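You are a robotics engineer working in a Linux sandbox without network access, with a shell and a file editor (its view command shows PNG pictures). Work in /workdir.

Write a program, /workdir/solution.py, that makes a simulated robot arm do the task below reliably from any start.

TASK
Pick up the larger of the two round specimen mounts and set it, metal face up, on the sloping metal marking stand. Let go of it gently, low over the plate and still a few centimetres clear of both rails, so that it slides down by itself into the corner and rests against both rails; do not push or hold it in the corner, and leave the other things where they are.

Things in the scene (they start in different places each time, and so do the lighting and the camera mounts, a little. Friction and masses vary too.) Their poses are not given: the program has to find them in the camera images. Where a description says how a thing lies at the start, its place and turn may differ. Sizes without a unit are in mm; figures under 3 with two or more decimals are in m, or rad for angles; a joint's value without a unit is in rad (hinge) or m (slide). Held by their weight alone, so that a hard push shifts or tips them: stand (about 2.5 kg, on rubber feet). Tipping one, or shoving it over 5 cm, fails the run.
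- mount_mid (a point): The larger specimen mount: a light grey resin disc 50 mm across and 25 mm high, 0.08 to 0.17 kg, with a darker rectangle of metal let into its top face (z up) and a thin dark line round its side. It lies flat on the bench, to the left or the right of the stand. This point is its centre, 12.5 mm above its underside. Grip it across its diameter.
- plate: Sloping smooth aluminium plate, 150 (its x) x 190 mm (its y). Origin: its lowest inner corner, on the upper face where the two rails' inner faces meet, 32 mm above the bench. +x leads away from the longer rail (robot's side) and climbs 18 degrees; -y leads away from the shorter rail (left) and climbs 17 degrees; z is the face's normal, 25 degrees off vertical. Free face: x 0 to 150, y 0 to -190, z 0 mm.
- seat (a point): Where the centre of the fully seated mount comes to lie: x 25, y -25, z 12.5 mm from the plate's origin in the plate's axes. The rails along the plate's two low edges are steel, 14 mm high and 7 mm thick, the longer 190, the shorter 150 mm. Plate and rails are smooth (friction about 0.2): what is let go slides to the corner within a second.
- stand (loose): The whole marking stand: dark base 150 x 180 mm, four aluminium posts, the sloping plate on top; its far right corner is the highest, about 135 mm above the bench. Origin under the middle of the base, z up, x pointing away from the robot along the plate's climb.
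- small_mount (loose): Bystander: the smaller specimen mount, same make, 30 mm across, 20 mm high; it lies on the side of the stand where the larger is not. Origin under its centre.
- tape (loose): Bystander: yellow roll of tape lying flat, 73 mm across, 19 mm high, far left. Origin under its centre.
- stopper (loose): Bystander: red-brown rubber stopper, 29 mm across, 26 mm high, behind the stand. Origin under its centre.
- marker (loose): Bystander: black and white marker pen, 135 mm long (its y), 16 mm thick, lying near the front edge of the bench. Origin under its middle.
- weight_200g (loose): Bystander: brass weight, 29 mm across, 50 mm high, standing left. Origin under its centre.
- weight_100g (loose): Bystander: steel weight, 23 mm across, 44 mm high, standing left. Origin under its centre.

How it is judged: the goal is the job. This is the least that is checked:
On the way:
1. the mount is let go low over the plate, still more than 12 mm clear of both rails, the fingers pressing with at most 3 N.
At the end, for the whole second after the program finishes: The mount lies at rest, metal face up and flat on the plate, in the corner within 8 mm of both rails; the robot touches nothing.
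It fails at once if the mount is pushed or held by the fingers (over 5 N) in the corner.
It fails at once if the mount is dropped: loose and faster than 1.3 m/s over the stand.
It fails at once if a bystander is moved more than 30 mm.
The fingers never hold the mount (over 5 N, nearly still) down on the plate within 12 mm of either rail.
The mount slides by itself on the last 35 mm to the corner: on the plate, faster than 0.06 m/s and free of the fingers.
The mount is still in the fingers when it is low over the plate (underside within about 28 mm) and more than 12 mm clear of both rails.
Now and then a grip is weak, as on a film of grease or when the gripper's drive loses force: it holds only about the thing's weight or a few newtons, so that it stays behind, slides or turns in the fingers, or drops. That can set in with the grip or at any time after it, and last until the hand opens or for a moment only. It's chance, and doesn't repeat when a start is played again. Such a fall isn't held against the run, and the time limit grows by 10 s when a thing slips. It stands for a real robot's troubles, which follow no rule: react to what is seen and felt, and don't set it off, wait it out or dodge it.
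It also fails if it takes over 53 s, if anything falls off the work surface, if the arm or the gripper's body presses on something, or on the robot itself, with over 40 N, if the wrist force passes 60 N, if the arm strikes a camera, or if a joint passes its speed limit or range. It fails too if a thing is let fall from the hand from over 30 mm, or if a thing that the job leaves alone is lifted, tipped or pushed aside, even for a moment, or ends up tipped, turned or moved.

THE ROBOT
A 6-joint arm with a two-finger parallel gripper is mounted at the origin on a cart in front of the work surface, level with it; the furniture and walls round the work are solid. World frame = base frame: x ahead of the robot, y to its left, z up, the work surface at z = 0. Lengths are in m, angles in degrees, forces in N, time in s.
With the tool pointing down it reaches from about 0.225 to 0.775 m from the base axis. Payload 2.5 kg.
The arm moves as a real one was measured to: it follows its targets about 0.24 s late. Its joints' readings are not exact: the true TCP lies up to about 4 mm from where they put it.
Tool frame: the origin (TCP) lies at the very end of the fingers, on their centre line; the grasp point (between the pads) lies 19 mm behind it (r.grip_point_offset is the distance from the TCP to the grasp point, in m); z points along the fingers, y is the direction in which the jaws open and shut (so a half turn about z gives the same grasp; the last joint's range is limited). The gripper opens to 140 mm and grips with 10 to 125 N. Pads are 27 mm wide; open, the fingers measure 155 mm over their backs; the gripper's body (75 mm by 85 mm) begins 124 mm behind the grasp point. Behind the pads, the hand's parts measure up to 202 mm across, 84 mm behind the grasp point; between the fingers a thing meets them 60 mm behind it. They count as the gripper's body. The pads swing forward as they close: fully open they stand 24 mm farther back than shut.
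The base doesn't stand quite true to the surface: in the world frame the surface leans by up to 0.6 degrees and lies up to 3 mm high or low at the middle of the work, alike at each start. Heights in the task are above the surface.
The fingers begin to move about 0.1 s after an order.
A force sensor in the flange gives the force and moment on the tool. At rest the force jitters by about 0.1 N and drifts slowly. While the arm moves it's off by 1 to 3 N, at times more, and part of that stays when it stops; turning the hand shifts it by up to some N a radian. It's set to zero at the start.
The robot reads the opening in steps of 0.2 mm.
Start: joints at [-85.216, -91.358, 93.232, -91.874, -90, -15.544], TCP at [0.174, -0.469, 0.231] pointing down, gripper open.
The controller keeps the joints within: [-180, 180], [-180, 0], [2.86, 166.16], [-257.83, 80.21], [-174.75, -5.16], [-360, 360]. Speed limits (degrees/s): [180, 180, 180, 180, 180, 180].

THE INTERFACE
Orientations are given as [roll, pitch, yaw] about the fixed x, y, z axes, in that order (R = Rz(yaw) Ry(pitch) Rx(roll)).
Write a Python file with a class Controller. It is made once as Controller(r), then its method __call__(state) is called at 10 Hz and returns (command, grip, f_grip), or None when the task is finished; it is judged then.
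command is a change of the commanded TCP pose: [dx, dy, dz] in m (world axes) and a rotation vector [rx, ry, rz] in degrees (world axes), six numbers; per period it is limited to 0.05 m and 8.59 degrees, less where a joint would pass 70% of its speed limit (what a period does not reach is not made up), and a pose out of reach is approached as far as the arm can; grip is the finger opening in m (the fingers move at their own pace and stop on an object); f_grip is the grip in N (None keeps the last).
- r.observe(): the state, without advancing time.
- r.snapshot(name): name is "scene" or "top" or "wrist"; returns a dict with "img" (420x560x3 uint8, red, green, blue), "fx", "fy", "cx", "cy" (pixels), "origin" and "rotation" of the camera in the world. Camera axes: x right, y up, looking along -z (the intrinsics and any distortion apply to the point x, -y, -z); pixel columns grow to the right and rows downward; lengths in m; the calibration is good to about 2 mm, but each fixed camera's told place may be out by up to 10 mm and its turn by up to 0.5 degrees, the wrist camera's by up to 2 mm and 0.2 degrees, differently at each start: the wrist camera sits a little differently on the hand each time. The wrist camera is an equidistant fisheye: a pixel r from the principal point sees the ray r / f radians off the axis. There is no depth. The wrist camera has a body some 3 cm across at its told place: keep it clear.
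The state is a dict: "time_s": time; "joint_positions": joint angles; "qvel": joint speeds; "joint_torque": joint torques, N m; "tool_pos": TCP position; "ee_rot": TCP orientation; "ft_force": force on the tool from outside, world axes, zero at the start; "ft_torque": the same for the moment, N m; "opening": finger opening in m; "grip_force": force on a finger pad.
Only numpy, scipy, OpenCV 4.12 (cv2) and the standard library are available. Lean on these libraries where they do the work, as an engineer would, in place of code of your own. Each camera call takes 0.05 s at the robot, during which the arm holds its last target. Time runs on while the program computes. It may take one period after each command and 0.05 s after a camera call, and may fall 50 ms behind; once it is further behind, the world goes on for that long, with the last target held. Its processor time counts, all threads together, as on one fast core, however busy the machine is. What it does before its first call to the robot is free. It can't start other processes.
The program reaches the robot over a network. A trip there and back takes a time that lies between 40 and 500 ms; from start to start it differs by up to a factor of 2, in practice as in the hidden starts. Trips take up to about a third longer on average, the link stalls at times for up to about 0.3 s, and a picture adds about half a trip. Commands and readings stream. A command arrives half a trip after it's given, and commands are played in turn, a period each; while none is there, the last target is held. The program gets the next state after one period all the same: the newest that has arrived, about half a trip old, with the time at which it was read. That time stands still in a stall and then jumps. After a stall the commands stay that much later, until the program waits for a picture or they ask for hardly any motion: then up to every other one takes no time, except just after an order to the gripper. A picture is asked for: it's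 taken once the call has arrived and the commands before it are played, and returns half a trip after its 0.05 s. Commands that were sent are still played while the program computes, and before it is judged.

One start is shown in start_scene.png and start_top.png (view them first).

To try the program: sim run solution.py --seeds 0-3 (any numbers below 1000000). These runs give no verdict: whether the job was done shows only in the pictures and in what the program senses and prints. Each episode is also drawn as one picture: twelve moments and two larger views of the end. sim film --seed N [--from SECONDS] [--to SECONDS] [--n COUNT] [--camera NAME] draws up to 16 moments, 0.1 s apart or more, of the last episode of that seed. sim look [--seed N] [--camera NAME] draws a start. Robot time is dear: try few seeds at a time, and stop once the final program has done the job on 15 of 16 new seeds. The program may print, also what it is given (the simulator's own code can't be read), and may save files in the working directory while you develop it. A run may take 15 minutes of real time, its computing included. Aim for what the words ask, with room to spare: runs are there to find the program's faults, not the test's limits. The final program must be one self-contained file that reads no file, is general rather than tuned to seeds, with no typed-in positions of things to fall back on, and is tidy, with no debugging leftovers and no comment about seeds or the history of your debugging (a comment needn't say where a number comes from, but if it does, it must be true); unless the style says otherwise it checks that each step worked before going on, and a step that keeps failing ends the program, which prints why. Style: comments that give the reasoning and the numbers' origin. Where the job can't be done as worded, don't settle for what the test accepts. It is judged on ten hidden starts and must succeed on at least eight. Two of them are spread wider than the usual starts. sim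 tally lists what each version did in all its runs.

View /workdir/start_scene.png

View /workdir/start_top.png

```bash
cd /workdir; ls -la; sim --help; sim run --help; sim look --help; sim film --help; nproc; python3 -c "import numpy,scipy,cv2;print(numpy.__version__,scipy.__version__,cv2.__version__)"
```

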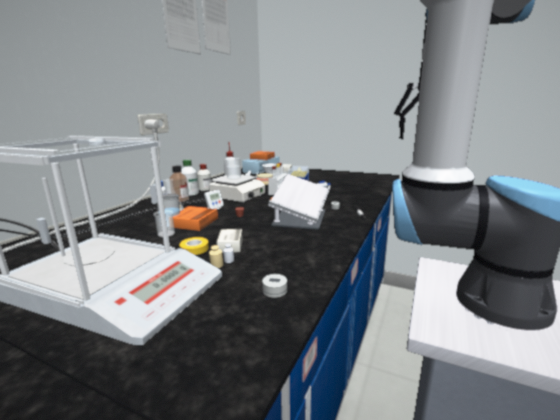

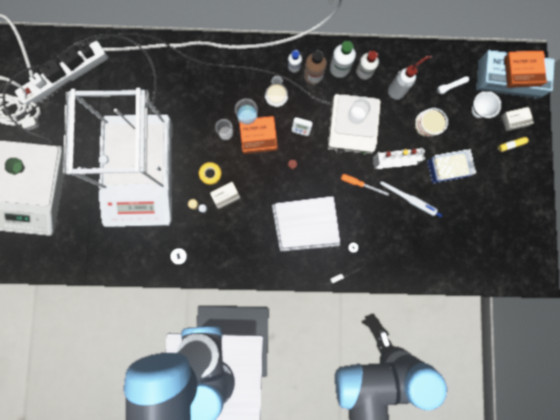

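```text
total 564
drwxr-xr-x  3 agent agent   4096 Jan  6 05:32 .
drwxr-xr-x 23 root  root    4096 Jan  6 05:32 ..
drwxr-xr-x  2 agent agent   4096 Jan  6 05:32 pics
-rw-r--r--  1 agent agent 282194 Jan  1  1970 start_scene.png
-rw-r--r--  1 agent agent 279202 Jan  1  1970 start_top.png
usage: sim [-h] {run,look,film,tally} ...

positional arguments:
  {run,look,film,tally}

options:
  -h, --help            show this help message and exit
usage: sim run [-h] [--seeds SEEDS] [--film] program

positional arguments:
  program

options:
  -h, --help     show this help message and exit
  --seeds SEEDS
  --film
usage: sim look [-h] [--seed SEED] [--camera CAMERA]

options:
  -h, --help       show this help message and exit
  --seed SEED
  --camera CAMERA
usage: sim film [-h] [--seed SEED] [--from START] [--to STOP] [--n N]
                [--camera CAMERA]

options:
  -h, --help       show this help message and exit
  --seed SEED
  --from START
  --to STOP
  --n N
  --camera CAMERA
4
2.3.5 1.16.1 4.12.0
```

```bash
cd /workdir; for s in 0 1 2 3 4 5 6 7; do sim look --seed $s --camera top; done; sim look --seed 0 --camera wrist; ls pics; sim tally
```

```text
picture: /workdir/pics/look_1.png
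picture: /workdir/pics/look_2.png
picture: /workdir/pics/look_3.png
picture: /workdir/pics/look_4.png
picture: /workdir/pics/look_5.png
picture: /workdir/pics/look_6.png
picture: /workdir/pics/look_7.png
picture: /workdir/pics/look_8.png
picture: /workdir/pics/look_9.png
look_1.png
look_2.png
look_3.png
look_4.png
look_5.png
look_6.png
look_7.png
look_8.png
look_9.png
no runs yet
```

```bash
cd /workdir; python3 -c "
import cv2,numpy as np
im=[cv2.imread(f'pics/look_{i}.png') for i in range(1,10)]
print([i.shape for i in im])
cv2.imwrite('m.png',np.vstack([np.hstack(im[i*3:i*3+3]) for i in range(3)]))"
```

View /workdir/m.png

```text
[(420, 560, 3), (420, 560, 3), (420, 560, 3), (420, 560, 3), (420, 560, 3), (420, 560, 3), (420, 560, 3), (420, 560, 3), (420, 560, 3)]
```

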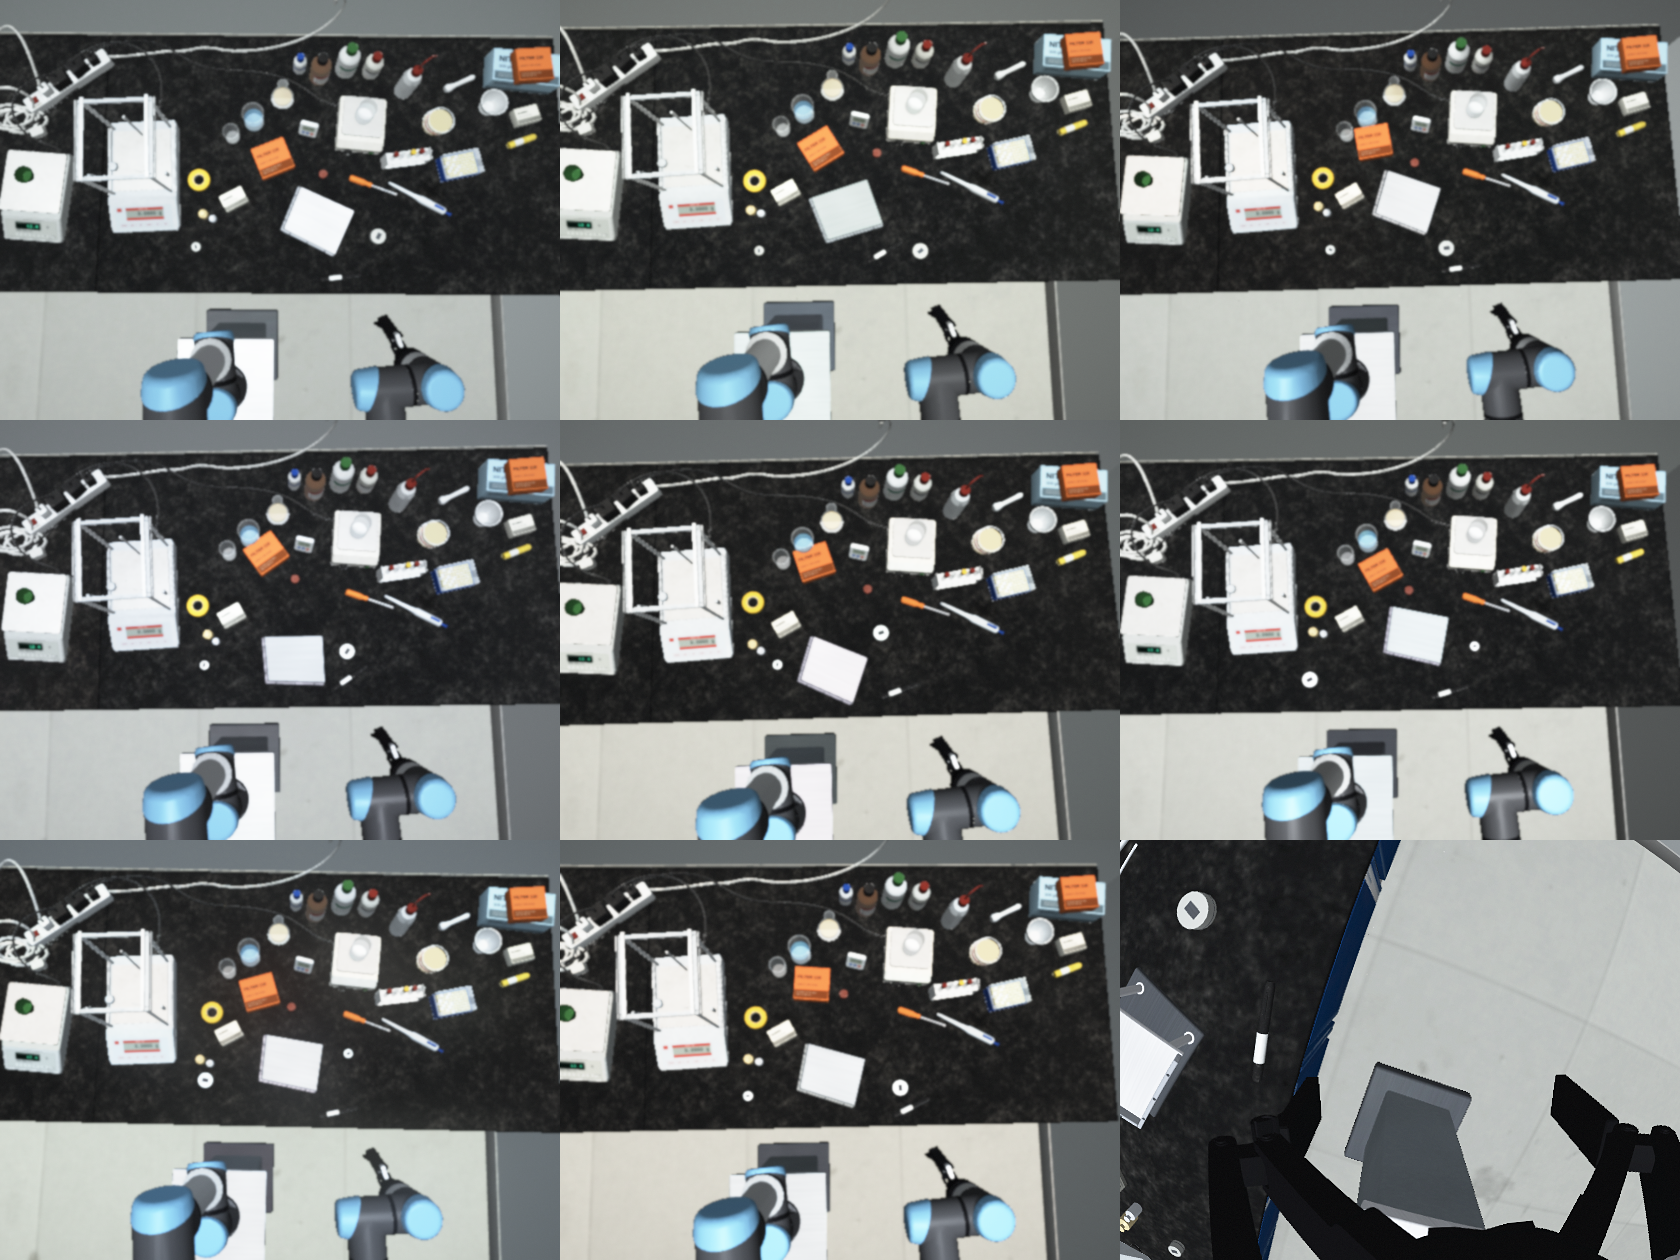

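```bash
cd /workdir; mkdir -p d; cat > probe.py <<'E'
import numpy as np, pickle, time
class Controller:
    def __init__(s,r):
        s.r=r; s.n=0
        print(r.observe(), r.grip_point_offset, [a for a in dir(r) if not a.startswith('_')])
        d={}
        for c in ('top','scene','wrist'):
            d[c]=r.snapshot(c); print(c,{k:v for k,v in d[c].items() if k!='img'}, r.observe()['time_s'])
        d['st']=r.observe()
        pickle.dump(d,open('/workdir/d/p0.pkl','wb'))
    def __call__(s,st):
        s.n+=1
        print(st['time_s'],st['opening'])
        if s.n>3: return None
        return [0]*6,0.14,None
E
sim run probe.py --seeds 0; ls d pics
```

```text
seed 0: ran (2.74 s)
  peaks (forces smoothed over 0.04 s; joint_speed as a share of its limit): {'wrist_N': 0.02, 'joint_speed': 0.0}
  printed:
    {'time_s': 0.0, 'joint_positions': array([-85.21624205, -91.35812043,  93.23237997, -91.87378245,
           -90.00021046, -15.5454909 ]), 'qvel': array([ 0.03017961, -0.01890238, -0.05592253, -0.03029419, -0.05620378,
            0.00310039]), 'joint_torque': array([-1.03100077e-01, -2.26877598e+01, -2.37145880e+01, -2.65703875e+00,
           -1.73194802e-02,  4.50733996e-03]), 'tool_pos': array([ 0.17370469, -0.4688614 ,  0.23119296]), 'ee_rot': array([ 1.79999925e+02,  5.16041041e-04, -6.96707512e+01]), 'ft_force': array([0., 0., 0.]), 'ft_torque': array([-3.13594830e-05, -4.41237944e-04,  2.66909421e-04]), 'grip_force': 0.0, 'opening': 0.139992} 0.0188 ['IKError', 'grip_point_offset', 'observe', 'snapshot']
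    top {'fx': 398.7650376158707, 'fy': 398.7650376158707, 'cx': 275.894820377196, 'cy': 216.80432606675478, 'origin': array([ 0.40096237, -0.1584831 ,  1.37140917]), 'rotation': array([  6.89773046,  -0.2982716 , -90.01232175])} 0.2417
    scene {'fx': 314.6799122193732, 'fy': 314.6799122193732, 'cx': 280.2026108249954, 'cy': 210.14781615342045, 'origin': array([0.14061433, 0.62082959, 0.32678937]), 'rotation': array([  73.54002245,    1.71477997, -155.52744942])} 0.575
    wrist {'fx': 373.1622776242773, 'fy': 373.1622776242773, 'cx': 280.56942406901834, 'cy': 202.18499451533185, 'origin': array([ 0.22340444, -0.53915986,  0.45503803]), 'rotation': array([-1.43545787e+01, -5.50803154e-02, -1.59673852e+02])} 0.9167
    0.9167 0.139992
    1.0167 0.139992
    1.1333 0.139992
    1.2417 0.139992
seed 0 drawn, picture: /workdir/pics/film_1_0.png
1 run
d:
p0.pkl

pics:
film_1_0.png
look_1.png
look_2.png
look_3.png
look_4.png
look_5.png
look_6.png
look_7.png
look_8.png
look_9.png
```

```bash
cd /workdir; cat > u.py <<'E'
import numpy as np, pickle, cv2
from scipy.spatial.transform import Rotation as Ro
np.set_printoptions(precision=4,suppress=True)
def R(e): return Ro.from_euler('xyz',e,degrees=True).as_matrix()
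def ray(c,u,v,fish=False):
    x=(u-c['cx'])/c['fx'];y=(v-c['cy'])/c['fy']
    if fish:
        r=np.hypot(x,y); d=np.array([np.sin(r)*x/r,-np.sin(r)*y/r,-np.cos(r)])
    else: d=np.array([x,-y,-1])
    return R(c['rotation'])@d
def hit(c,u,v,z,fish=False):
    d=ray(c,u,v,fish); return c['origin']+d*(z-c['origin'][2])/d[2]
E
python3 -c "
from u import *
d=pickle.load(open('d/p0.pkl','rb'));st=d['st'];w=d['wrist']
Rt=R(st['ee_rot']);print(Rt.T@(w['origin']-st['tool_pos']));print(Rt.T@R(w['rotation']))
t=d['top']
for n,p,z in [('big',(378,236),.025),('small',(196,246),.02),('stand',(317,221),.08),('edge',(300,292),0),('bal',(180,230),0.03),('tape',(199,180),.02),('box',(233,198),.02),('screw',(360,181),.01),('orange',(272,158),.04)]: print(n,hit(t,*p,z))
print(hit(w,76,69,.025,True))
cv2.imwrite('m.png',np.hstack([cv2.resize(t['img'][140:310,150:430,::-1],None,fx=4,fy=4,interpolation=cv2.INTER_CUBIC),cv2.resize(w['img'][:,:,::-1],(907,680))]))
"
```

View /workdir/m.png

```text
[ 0.0832 -0.0222 -0.2238]
[[-0.      0.9688  0.2479]
 [ 1.      0.0003 -0.0009]
 [-0.001   0.2479 -0.9688]]
big [ 0.4985 -0.5112  0.025 ]
small [0.4649 0.1045 0.02  ]
stand [ 0.5435 -0.2992  0.08  ]
edge [ 0.3103 -0.2473  0.    ]
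bal [0.5183 0.1577 0.03  ]
tape [0.6922 0.0996 0.02  ]
box [ 0.6294 -0.0184  0.02  ]
screw [ 0.6913 -0.4584  0.01  ]
orange [ 0.7648 -0.1522  0.04  ]
[ 0.4864 -0.509   0.025 ]
```

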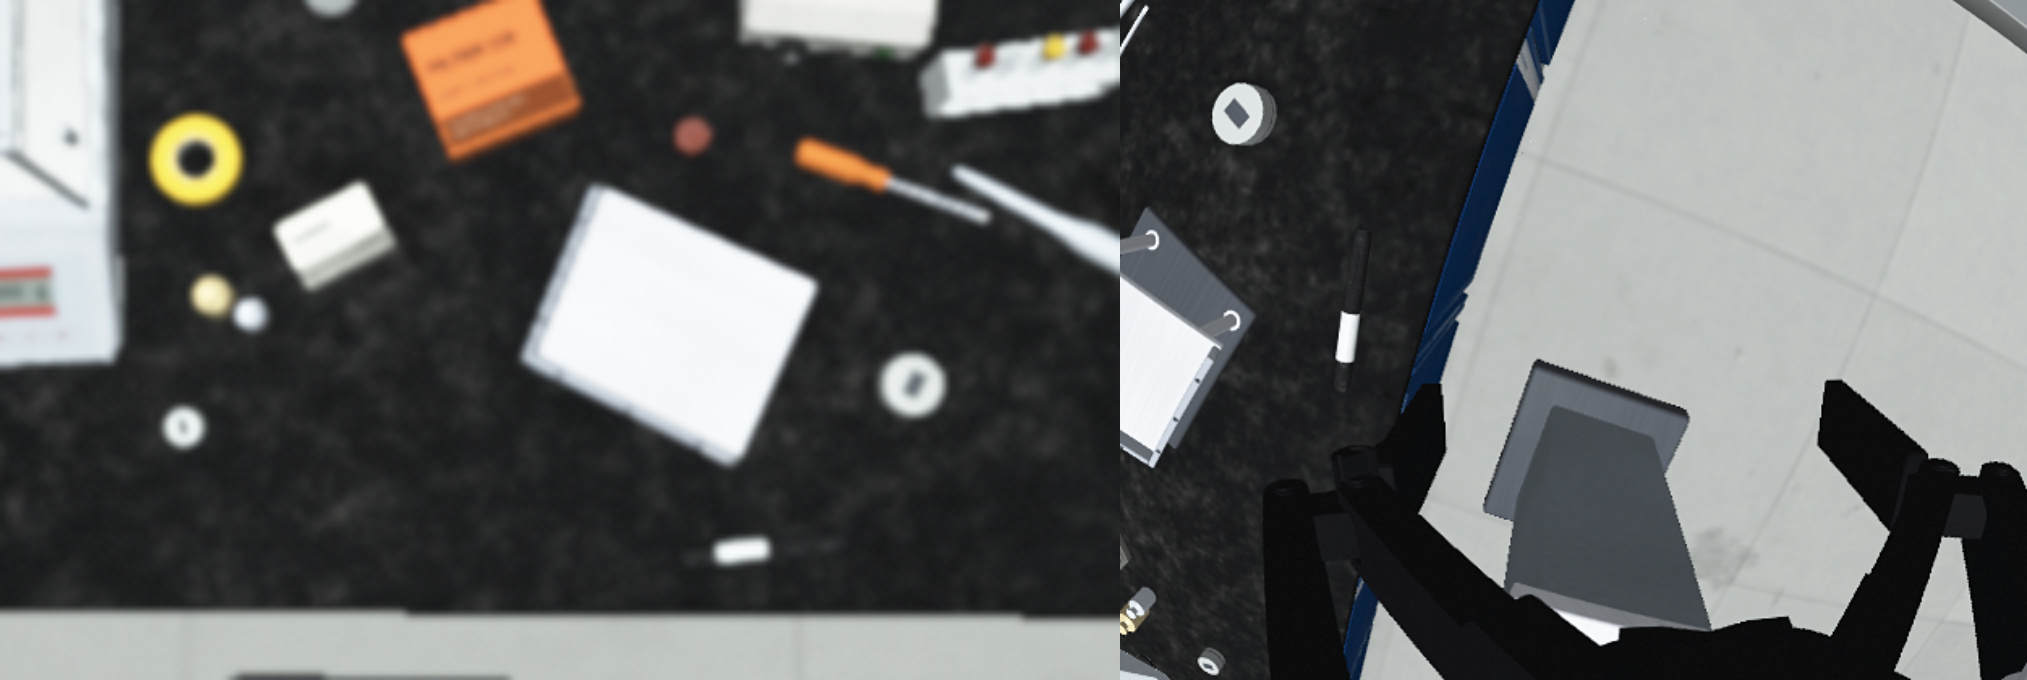

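```bash
cd /workdir; cat > base.py <<'E'
import cv2
import numpy as np
from scipy.optimize import least_squares
from scipy.spatial.transform import Rotation, Slerp
UP=np.array([0,0,1.])
def rot(e): return Rotation.from_euler('xyz',e,degrees=True).as_matrix()
def down(yaw): return rot([180,0,yaw])
SLOPE=rot([-18,-18,0])
class Camera:
    def __init__(s,shot,fisheye):
        s.img=shot['img']; s.f=np.array([shot['fx'],shot['fy']]); s.c=np.array([shot['cx'],shot['cy']])
        s.origin=np.array(shot['origin']); s.R=rot(shot['rotation'])*[1,-1,-1]; s.fisheye=fisheye
        s.grey=cv2.cvtColor(s.img,cv2.COLOR_RGB2GRAY)
    def project(s,P):
        q=(np.asarray(P)-s.origin)@s.R
        if s.fisheye:
            r=np.maximum(np.hypot(q[...,0],q[...,1]),1e-9); k=np.arctan2(r,q[...,2])/r
        else: k=1/q[...,2]
        return q[...,:2]*k[...,None]*s.f+s.c
    def on_level(s,px,z):
        m=(np.asarray(px,float)-s.c)/s.f
        r=np.maximum(np.linalg.norm(m,axis=-1,keepdims=True),1e-9)
        d=np.concatenate([m,r/np.tan(r) if s.fisheye else np.ones_like(r)],-1)@s.R.T
        return s.origin+d*((z-s.origin[2])/d[...,2:])
OUT=np.array([[-.007,.007,.014],[.15,.007,.014],[.15,-.19,0],[-.007,-.19,.014]])
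def find_plate(cam):
    m=(cam.grey>110).astype(np.uint8)
    m=cv2.morphologyEx(m,cv2.MORPH_OPEN,cv2.getStructuringElement(cv2.MORPH_ELLIPSE,(19,19)))
    res=[]
    for c in cv2.findContours(m,cv2.RETR_EXTERNAL,cv2.CHAIN_APPROX_NONE)[0]:
        P=cam.on_level(c[:,0],.085)[:,:2].astype(np.float32)
        ctr,(a,b),ang=cv2.minAreaRect(P)
        if a>b: a,b,ang=b,a,ang+90
        ang=(ang+90)%180-90
        res.append((abs(a-.155)+abs(b-.19)+(np.hypot(*ctr)>.8)+(ctr[0]<.3),ctr,a,b,ang))
    res.sort(); return res
def find_mount(cam):
    m=(cam.grey>120).astype(np.uint8); res=[]
    for c in cv2.findContours(m,cv2.RETR_EXTERNAL,cv2.CHAIN_APPROX_NONE)[0]:
        P=cam.on_level(c[:,0],.025)[:,:2].astype(np.float32)
        ctr,r=cv2.minEnclosingCircle(P)
        if .019<r<.032 and np.hypot(*ctr)<.82 and ctr[0]>.3 and cv2.contourArea(P)>.7*np.pi*r*r: res.append((ctr,r,cv2.contourArea(P)/np.pi/r/r))
    return res
E
cp base.py probe.py; cat >> probe.py <<'E'
import pickle
class Controller:
    def __init__(s,r):
        s.r=r; s.st=r.observe(); s.p=s.st['tool_pos'].copy(); s.R=rot(s.st['ee_rot']); s.g=.14; s.d={}; s.log=[]; s.job=s.run()
    def __call__(s,st):
        s.st=st; s.log.append((st,s.p.copy()))
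        c=next(s.job,None)
        if c is None:
            pickle.dump((s.d,s.log),open('/workdir/d/p1_%d.pkl'%(s.d['top'][0]['cx']*1000),'wb')); return None
        return c,s.g,40
    def move(s,p,R,v=.3):
        p0,R0=s.p.copy(),s.R.copy(); w=Rotation.from_matrix(R@R0.T).as_rotvec(degrees=True)
        n=int(np.ceil(10*max(np.linalg.norm(p-p0)/v*1.57,np.linalg.norm(w)/70*1.57,.5)))
        for ds in np.diff((1-np.cos(np.linspace(0,np.pi,n+1)))/2):
            s.p=s.p+(p-p0)*ds
            yield np.r_[(p-p0)*ds,w*ds]
        s.R=R; t=s.st['time_s']
        for i in range(20):
            if np.linalg.norm(s.st['tool_pos']-p)<.001 and np.abs(s.st['qvel']).max()<.5: break
            yield np.zeros(6)
        print(t,s.st['time_s'],(s.st['tool_pos']-p).round(4),s.st['ft_force'].round(1),s.st['joint_positions'].round())
    def snap(s,k,n='wrist'):
        sh=s.r.snapshot(n); s.d[k]=(sh,s.r.observe()); return Camera(sh,n=='wrist')
    def run(s):
        top=s.snap('top','top'); _,c,a,b,ang=find_plate(top)[0]; m=np.array(find_mount(top)[0][0]); print(c,ang,m)
        R=down(ang-45)
        yield from s.move(np.r_[c,.23]-.055*R[:,0],R); s.snap('stand')
        Rg=down(-90+ang)
        yield from s.move(np.r_[m,.17]-.03*Rg[:,0],Rg); w=s.snap('m1')
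        for z in (.07,):
            mk=(w.grey>120).astype(np.uint8); best=[]
            for cc in cv2.findContours(mk,cv2.RETR_EXTERNAL,cv2.CHAIN_APPROX_NONE)[0]:
                ctr,r=cv2.minEnclosingCircle(w.on_level(cc[:,0],.025)[:,:2].astype(np.float32))
                if .02<r<.034: best.append((np.linalg.norm(ctr-m),ctr,r))
            m2=np.array(min(best)[1]); print(min(best)); off=m2-m
            s.g=.08
            yield from s.move(np.r_[m2,z],Rg); s.snap('m2')
        yield from s.move(np.r_[m2,.008],Rg,.1); s.snap('m3')
        s.g=0
        for i in range(15): yield np.zeros(6)
        s.snap('m4')
        yield from s.move(np.r_[m2,.17],Rg,.2); s.snap('held')
        Rp=rot([0,0,ang])@SLOPE; o=np.r_[c+off,.083]-Rp@[.072,-.092,0]
        n=Rp[:,2]; x=UP-n*n[2]; x/=np.linalg.norm(x); Rt=np.c_[x,np.cross(-n,x),-n]
        tgt=o+Rp@[.065,-.063,0]
        yield from s.move(tgt+.1*n,Rt,.2)
        yield from s.move(tgt+.035*n,Rt,.1); s.snap('hover')
        yield from s.move(tgt+.018*n,Rt,.05); s.snap('low')
        s.g=.08
        for i in range(15): yield np.zeros(6)
        s.snap('rel')
        yield from s.move(tgt+.08*n,Rt,.1); s.snap('end'); s.snap('top2','top')
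E
python3 -c "
from base import *; import pickle
t=pickle.load(open('d/p0.pkl','rb'))['top']
for i in range(1,9):
    t['img']=cv2.imread(f'pics/look_{i}.png')[:,:,::-1].copy(); c=Camera(t,False)
    print([np.round(np.hstack(r),3).tolist() for r in find_plate(c)[:2]],[np.round(np.hstack(r),3).tolist() for r in find_mount(c)])
"
```

```text
[[0.022, 0.545, -0.296, 0.166, 0.201, -24.839], [0.12, 0.756, -0.153, 0.109, 0.116, 25.774]] [[0.499, -0.51, 0.027, 0.885]]
[[0.022, 0.574, -0.198, 0.164, 0.203, 18.748], [0.114, 0.788, -0.113, 0.112, 0.118, 31.986]] [[0.45, -0.449, 0.028, 0.858]]
[[0.016, 0.607, -0.195, 0.165, 0.196, -18.746], [0.207, 0.627, -0.01, 0.061, 0.077, 27.014]] [[0.46, -0.334, 0.027, 0.878]]
[[0.012, 0.482, -0.22, 0.159, 0.198, 1.722], [0.201, 0.628, -0.019, 0.062, 0.082, 27.04]] [[0.516, -0.405, 0.028, 0.876]]
[[0.019, 0.451, -0.15, 0.161, 0.203, -22.195], [0.199, 0.599, -0.001, 0.062, 0.084, 26.96]] [[0.579, -0.318, 0.028, 0.893]]
[[0.013, 0.563, -0.228, 0.161, 0.196, -11.449], [0.131, 0.785, -0.111, 0.101, 0.114, 29.563]] [[0.421, 0.125, 0.028, 0.886]]
[[0.018, 0.537, -0.21, 0.163, 0.2, -9.553], [0.126, 0.777, -0.108, 0.106, 0.114, 14.583]] [[0.486, 0.074, 0.028, 0.89]]
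[[0.021, 0.499, -0.145, 0.163, 0.203, -15.532], [0.198, 0.636, 0.013, 0.063, 0.085, 27.161]] [[0.461, -0.381, 0.028, 0.898]]
```

```bash
cd /workdir; sim run probe.py --seeds 0; sim run probe.py --seeds 6; ls d; cat > show.py <<'E'
import sys,pickle,cv2,numpy as np
d,_=pickle.load(open(sys.argv[1],'rb'))
im=[v[0]['img'][:,:,::-1] for k,v in d.items() if 'top' not in k]
while len(im)%3: im.append(im[0]*0)
cv2.imwrite(sys.argv[2],np.vstack([np.hstack(im[i:i+3]) for i in range(0,len(im),3)]))
E
i=0; for f in $(ls -tr d/p1*); do python3 show.py $f m$i.png; i=$((i+1)); done
```

View /workdir/m0.png

View /workdir/m1.png

```text
seed 0: ran (26.67 s)
  peaks (forces smoothed over 0.04 s; joint_speed as a share of its limit): {'wrist_N': 6.27, 'joint_speed': 0.19}
  printed:
    (0.5454803109169006, -0.29617729783058167) -24.839073181152344 [ 0.49977043 -0.50992984]
    2.4583 3.1417 [-0.0003 -0.0002  0.    ] [ 0.2 -0.1 -0.3] [-38. -80.  81. -91. -90.  32.]
    4.825 5.6167 [0.     0.0002 0.0001] [ 2.7 -1.6  0.3] [-54. -62.  66. -94. -90.  61.]
    (np.float64(0.006017492387666442), (0.49376755952835083, -0.5103490352630615), 0.024875681847333908)
    6.5833 7.3583 [0.0001 0.0001 0.0004] [ 3.3 -2.1 -0.2] [ -57.  -59.   75. -107.  -90.   58.]
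    8.7667 9.45 [-0.      0.      0.0003] [ 3.  -1.9 -0.1] [ -57.  -56.   80. -114.  -90.   58.]
    13.025 13.725 [ 0.     -0.     -0.0003] [ 2.5 -2.3 -0.4] [-57. -61.  64. -93. -90.  58.]
    16.375 17.0833 [-0.     -0.0002  0.    ] [ 0.4 -0.8 -1.3] [ -26.  -88.  109. -130. -108.   42.]
    18.1833 18.8917 [-0.      0.0001  0.0002] [ 0.4 -0.3 -1.6] [ -29.  -82.  113. -140. -107.   40.]
    19.9 20.5 [-0.      0.0001  0.0002] [ 0.7 -0.7 -1.8] [ -29.  -80.  113. -142. -107.   39.]
    23.8 24.4917 [ 0.0001 -0.0001 -0.0002] [ 0.3 -0.7 -1.8] [ -27.  -86.  111. -133. -107.   41.]
seed 0 drawn, picture: /workdir/pics/film_2_0.png
1 run
seed 6: ran (28.24 s)
  peaks (forces smoothed over 0.04 s; joint_speed as a share of its limit): {'wrist_N': 8.44, 'joint_speed': 0.42}
  printed:
    (0.5123801231384277, -0.2339164912700653) -8.039810180664062 [0.45296502 0.05221195]
    2.4917 3.375 [-0.0002 -0.0002  0.    ] [-1.2 -0.3  0. ] [-37. -89.  91. -92. -90.  16.]
    5.3833 6.2833 [ 0.     -0.0001  0.    ] [ 1.1 -0.9  0.8] [  -7.  -95.  106. -101.  -90.   91.]
    (np.float64(0.002626141972381811), (0.45229995250701904, 0.05475248396396637), 0.024779081344604492)
    7.3417 8.2417 [0.     0.     0.0001] [ 0.8 -0.8  0.4] [ -10.  -92.  118. -116.  -90.   88.]
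    9.65 10.35 [-0.      0.      0.0004] [ 0.4 -0.6  0. ] [ -10.  -87.  124. -127.  -90.   88.]
    14.05 14.8667 [-0.      0.     -0.0003] [ 1.  -1.  -0.9] [ -10.  -97.  107. -100.  -90.   88.]
    17.05 18.0 [-0.0001  0.0002 -0.0002] [-0.7 -0.1 -2.1] [ -26. -100.  122. -134. -102.   26.]
    19.1083 19.9167 [-0.0001  0.0001 -0.    ] [-0.5 -0.4 -1.4] [ -28.  -93.  125. -146. -101.   24.]
    21.05 21.7583 [-0.0001  0.0001 -0.    ] [-0.4 -0.3 -1.5] [ -29.  -91.  126. -148. -101.   24.]
    25.1333 25.9417 [ 0.     -0.     -0.0001] [-0.6 -0.6 -0.8] [ -27.  -98.  123. -138. -101.   25.]
seed 6 drawn, picture: /workdir/pics/film_3_6.png
1 run
p0.pkl
p1_275894.pkl
```

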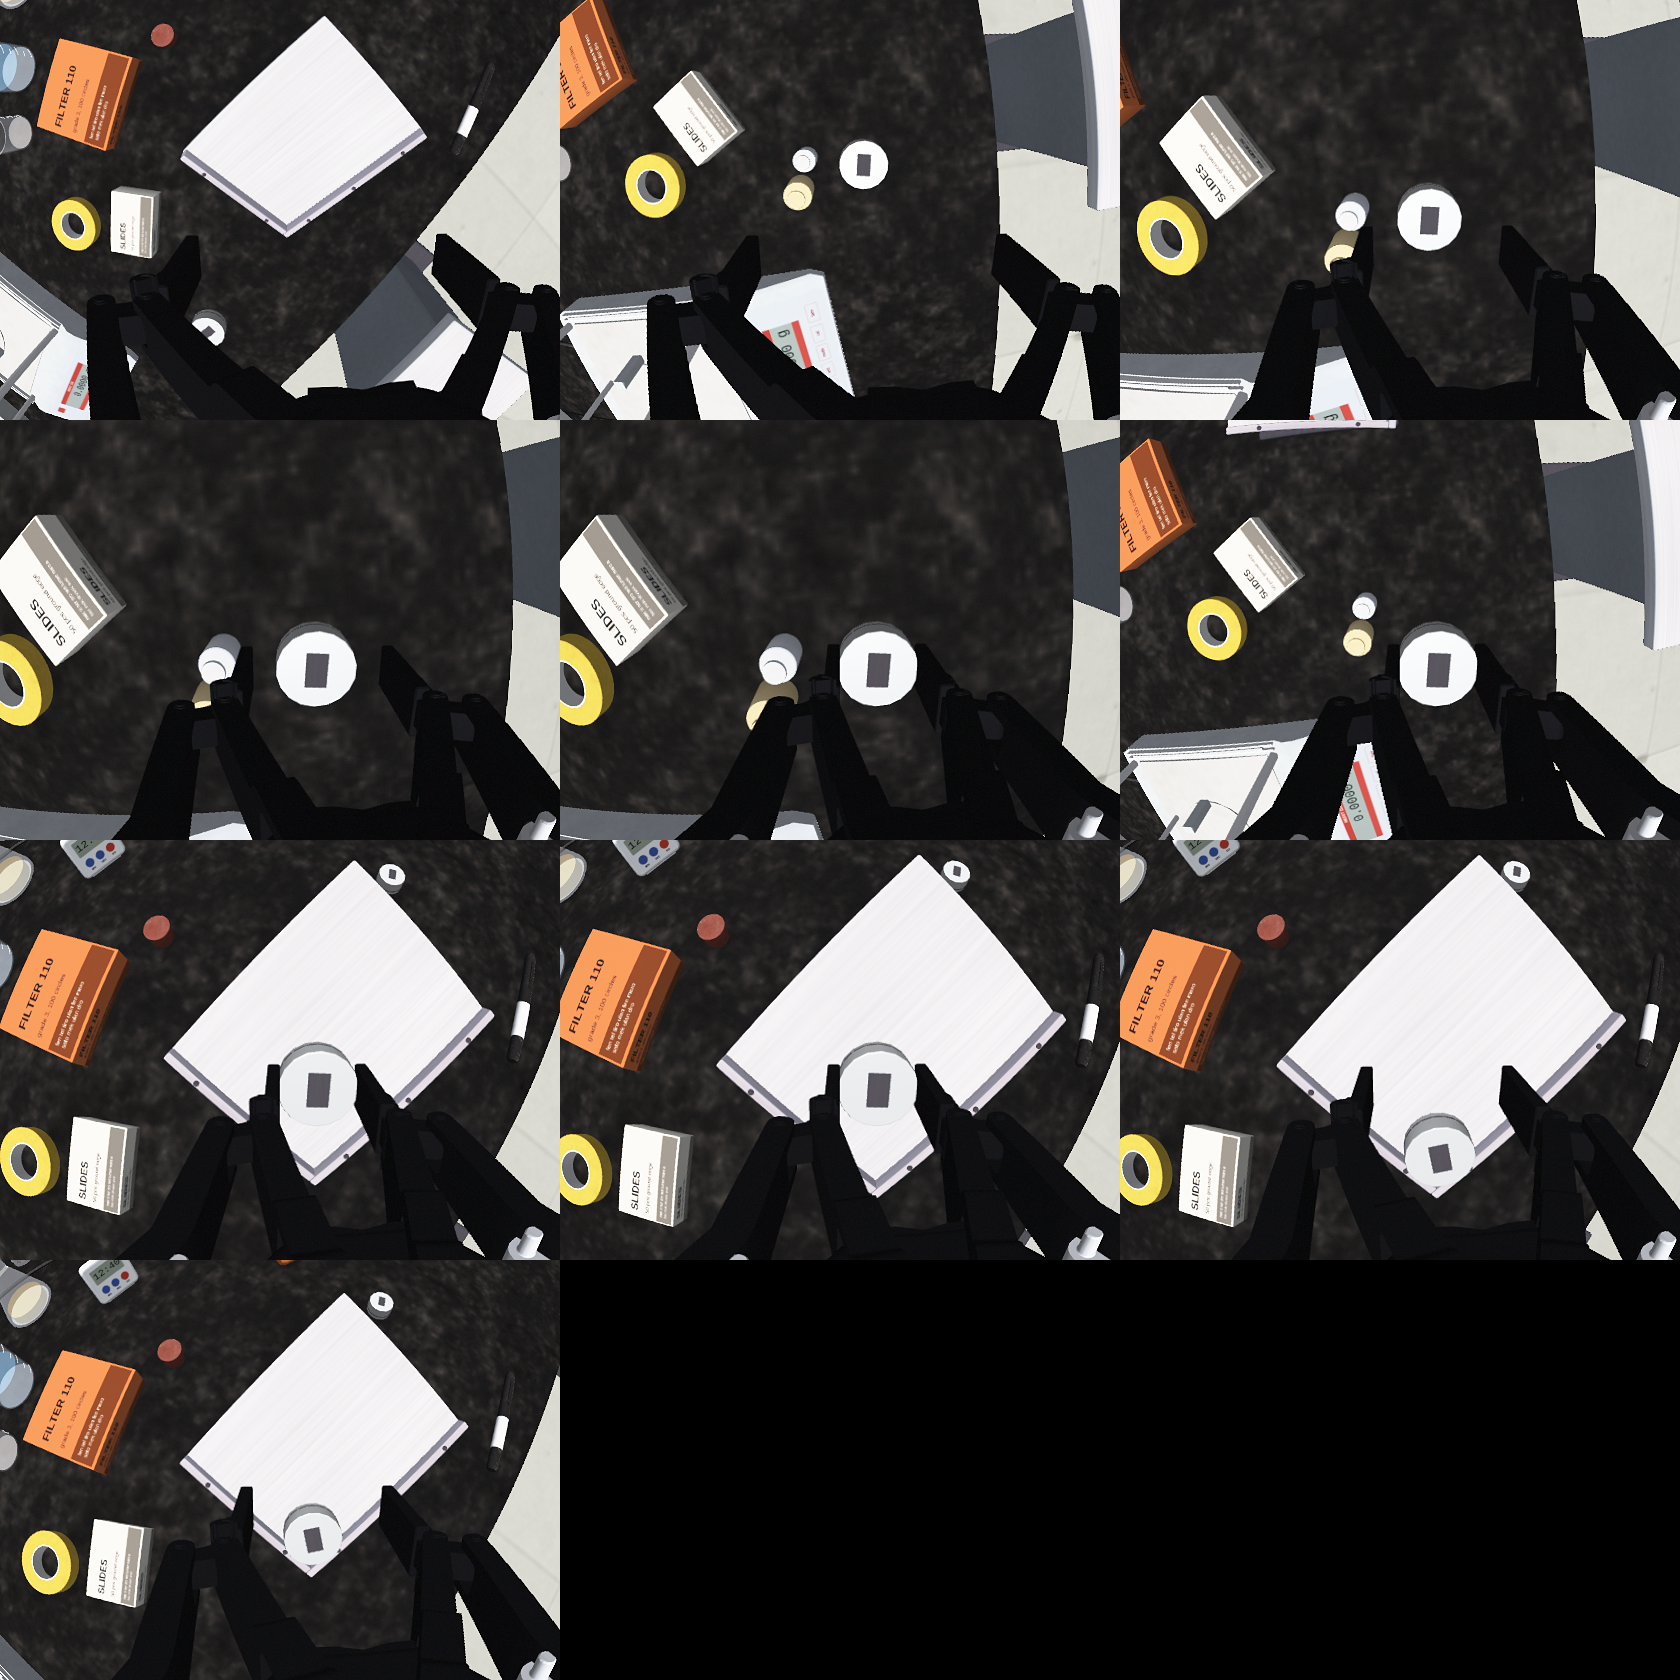

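```text
The path /workdir/m1.png does not exist. Please provide a valid path.
```

```bash
cd /workdir; mv d/p1_275894.pkl d/p1_6.pkl; python3 -c "
from base import *; import pickle
np.set_printoptions(precision=4,suppress=True,linewidth=150)
d,log=pickle.load(open('d/p1_6.pkl','rb'))
def z(k,x,y,w=160,h=130): return cv2.resize(d[k][0]['img'][y:y+h,x:x+w,::-1],None,fx=5,fy=5,interpolation=cv2.INTER_NEAREST)
cv2.imwrite('m.png',np.vstack([np.hstack([z('low',240,190),z('low',360,100)]),np.hstack([z('m3',240,190),z('end',240,200)])]))
for k,(sh,st) in d.items():
    Rt=rot(st['ee_rot']); print(k,st['time_s'],Rt.T@(sh['origin']-st['tool_pos']),sh['origin'],st['opening'],st['grip_force'],sh['fx'])
for st,p in log:
    if 10<st['time_s']<14 or 21.5<st['time_s']<24: print(st['time_s'],st['opening'],st['grip_force'],st['ft_force'],st['tool_pos'][2].round(4),p[2].round(4))
print(d['low'][0]['img'][275:292,317].T, d['low'][0]['img'][196:214,317].T)
"
```

View /workdir/m.png

View /workdir/pics/film_2_0.png

```text
top 0.2917 [-0.1929 -0.2905 -1.1599] [ 0.3791 -0.1871  1.3911] 0.139992 0.0 398.7650376158707
stand 3.875 [ 0.0832 -0.0222 -0.2238] [ 0.547  -0.2431  0.4538] 0.139992 0.0 373.1622776242773
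m1 6.7333 [ 0.0832 -0.0222 -0.2238] [ 0.4675 -0.0036  0.3938] 0.139992 0.0 373.1622776242773
m2 8.6583 [ 0.0832 -0.0222 -0.2239] [ 0.4626 -0.0307  0.2939] 0.07995200000000001 0.0 373.1622776242773
m3 10.8083 [ 0.0832 -0.0222 -0.2239] [ 0.4626 -0.0307  0.2319] 0.07995200000000001 0.0 373.1622776242773
m4 12.7667 [ 0.0832 -0.0222 -0.2238] [ 0.4628 -0.0307  0.2323] 0.04712 39.65653348714113 373.1622776242773
held 15.3 [ 0.0832 -0.0222 -0.2238] [ 0.4626 -0.0307  0.3937] 0.04712 39.712190106511116 373.1622776242773
hover 20.45 [ 0.0832 -0.0222 -0.2238] [ 0.5093 -0.162   0.3417] 0.04712 39.71924766898155 373.1622776242773
low 22.175 [ 0.0832 -0.0222 -0.2239] [ 0.5136 -0.1679  0.3264] 0.04712 39.71927002072334 373.1622776242773
rel 24.125 [ 0.0832 -0.0222 -0.2238] [ 0.5136 -0.1679  0.3265] 0.07995200000000001 0.0 373.1622776242773
end 26.3917 [ 0.0832 -0.0222 -0.2238] [ 0.4982 -0.1464  0.3826] 0.07995200000000001 0.0 373.1622776242773
top2 26.8333 [ 0.4806  0.0984 -1.1514] [ 0.3791 -0.1871  1.3911] 0.07995200000000001 0.0 398.7650376158707
10.05 0.07995200000000001 0.0 [ 1.1188 -0.4916  0.5545] 0.0122 0.008
10.1333 0.07995200000000001 0.0 [ 0.7973 -0.5793  0.5639] 0.0101 0.008
10.225 0.07995200000000001 0.0 [ 0.6719 -1.2541  0.7037] 0.009 0.008
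10.35 0.07995200000000001 0.0 [ 0.4488 -0.639   0.0296] 0.0084 0.008
10.9167 0.07995200000000001 0.0 [ 0.8026 -0.6485  0.5096] 0.008 0.008
11.0167 0.07995200000000001 0.0 [ 0.3933 -0.8708  0.5434] 0.008 0.008
11.125 0.07995200000000001 0.0 [ 0.5663 -0.9873  0.5784] 0.008 0.008
11.225 0.06384000000000001 0.0 [ 0.5351 -0.8676  0.4423] 0.008 0.008
11.3167 0.04712 39.73695661872625 [ 0.1397 -0.517   7.1431] 0.0084 0.008
11.3917 0.04712 39.66111112385988 [-0.0106 -0.64    7.0545] 0.0084 0.008
11.5 0.04712 39.658277593553066 [-0.0579 -0.7943  6.2335] 0.0084 0.008
11.6167 0.04712 39.65693302452564 [ 0.1116 -0.8314  6.719 ] 0.0084 0.008
11.675 0.04712 39.657074734568596 [ 0.1511 -0.9964  6.733 ] 0.0084 0.008
11.825 0.04712 39.65709216892719 [ 0.1433 -0.6179  6.8338] 0.0084 0.008
11.9083 0.04712 39.6570186316967 [ 0.3113 -0.8271  6.858 ] 0.0084 0.008
12.0167 0.04712 39.65670112520456 [ 0.0069 -0.5895  6.9236] 0.0084 0.008
12.125 0.04712 39.65734876692295 [ 0.0738 -0.5889  7.0944] 0.0084 0.008
12.2 0.04712 39.65708937495947 [ 0.1505 -0.6742  6.7389] 0.0084 0.008
12.225 0.04712 39.657457172870636 [ 0.2602 -0.6452  6.9592] 0.0084 0.008
12.8583 0.04712 39.65641334652901 [ 0.5245 -0.7873  6.8603] 0.0084 0.0104
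12.9417 0.04712 39.65646028518677 [ 0.0134 -0.7434  6.7512] 0.0084 0.0173
13.0667 0.04712 39.656420052051544 [ 0.0588 -1.3013  6.884 ] 0.0084 0.0284
13.1583 0.04712 39.57858391106129 [ 1.0055 -1.001   0.17  ] 0.0085 0.043
13.2667 0.04712 39.70737632364035 [ 0.4955 -0.9576 -1.8236] 0.0098 0.0603
13.3583 0.04712 39.70695286989212 [ 0.5646 -1.2856 -1.9206] 0.0138 0.0792
13.45 0.04712 39.707433097064495 [ 0.6859 -1.362  -2.5533] 0.0206 0.0988
13.5333 0.04712 39.70765136182308 [ 0.6477  0.0302 -2.7731] 0.0294 0.1177
13.6583 0.04712 39.707929752767086 [ 0.8128 -0.9828 -1.8861] 0.0467 0.135
13.7583 0.04712 39.70882672816515 [ 0.948  -0.9021 -0.3735] 0.0632 0.1496
13.8583 0.04712 39.70962826162577 [ 1.5172 -1.5834 -0.511 ] 0.0813 0.1607
13.9583 0.04712 39.71148435026407 [ 1.2025 -0.938  -2.6533] 0.0998 0.1676
21.55 0.04712 39.71947029232979 [-0.3751 -0.223  -1.7102] 0.0892 0.0886
21.6583 0.04712 39.71934825181961 [-0.4389 -0.1212 -1.5377] 0.0887 0.0886
21.7583 0.04712 39.71963960677385 [-0.4183 -0.3067 -1.5415] 0.0886 0.0886
22.2833 0.04712 39.719463139772415 [-0.1538 -0.0478 -1.9048] 0.0884 0.0886
22.375 0.04712 39.71955545246601 [-0.5938 -0.4241 -1.6896] 0.0884 0.0886
22.4667 0.04712 39.71975304186344 [-0.4766 -0.1015 -1.7012] 0.0884 0.0886
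22.575 0.057 0.0 [-0.5281 -0.0479 -0.4645] 0.0885 0.0886
22.675 0.079192 0.0 [-0.3692  0.2903 -0.5254] 0.0886 0.0886
22.7833 0.07995200000000001 0.0 [-0.2874 -0.2391 -1.082 ] 0.0886 0.0886
22.875 0.07995200000000001 0.0 [-0.7584 -0.4024 -0.5668] 0.0886 0.0886
22.9583 0.07995200000000001 0.0 [-0.4948  0.0101 -1.0375] 0.0886 0.0886
23.0833 0.07995200000000001 0.0 [-0.7012  0.1539 -0.8414] 0.0886 0.0886
23.175 0.07995200000000001 0.0 [-0.5295 -0.0979 -0.8595] 0.0886 0.0886
23.2833 0.07995200000000001 0.0 [-0.544  -0.3625 -0.747 ] 0.0886 0.0886
23.375 0.07995200000000001 0.0 [-0.1861 -0.0679 -0.4593] 0.0886 0.0886
23.475 0.07995200000000001 0.0 [-0.45   -0.3791 -0.3858] 0.0886 0.0886
23.575 0.07995200000000001 0.0 [-0.5446 -0.0844 -0.7955] 0.0886 0.0886
23.6833 0.07995200000000001 0.0 [-0.2338 -0.0781 -0.7885] 0.0886 0.0886
[[234 233 233 233 234 233 234 233 234 234 221 244 243 241 242 243 243]
 [236 235 235 235 236 235 235 235 235 236 224 242 241 239 240 241 241]
 [237 236 237 237 237 237 237 237 237 238 226 243 242 240 241 242 242]] [[244 243 243 242 239 211 151 139 118 160 158 158 157 158 157 206 248 246]
 [242 241 240 240 237 209 154 141 121 163 159 161 159 160 161 209 250 247]
 [243 243 242 242 238 211 156 144 124 165 162 163 162 163 163 213 251 249]]
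```

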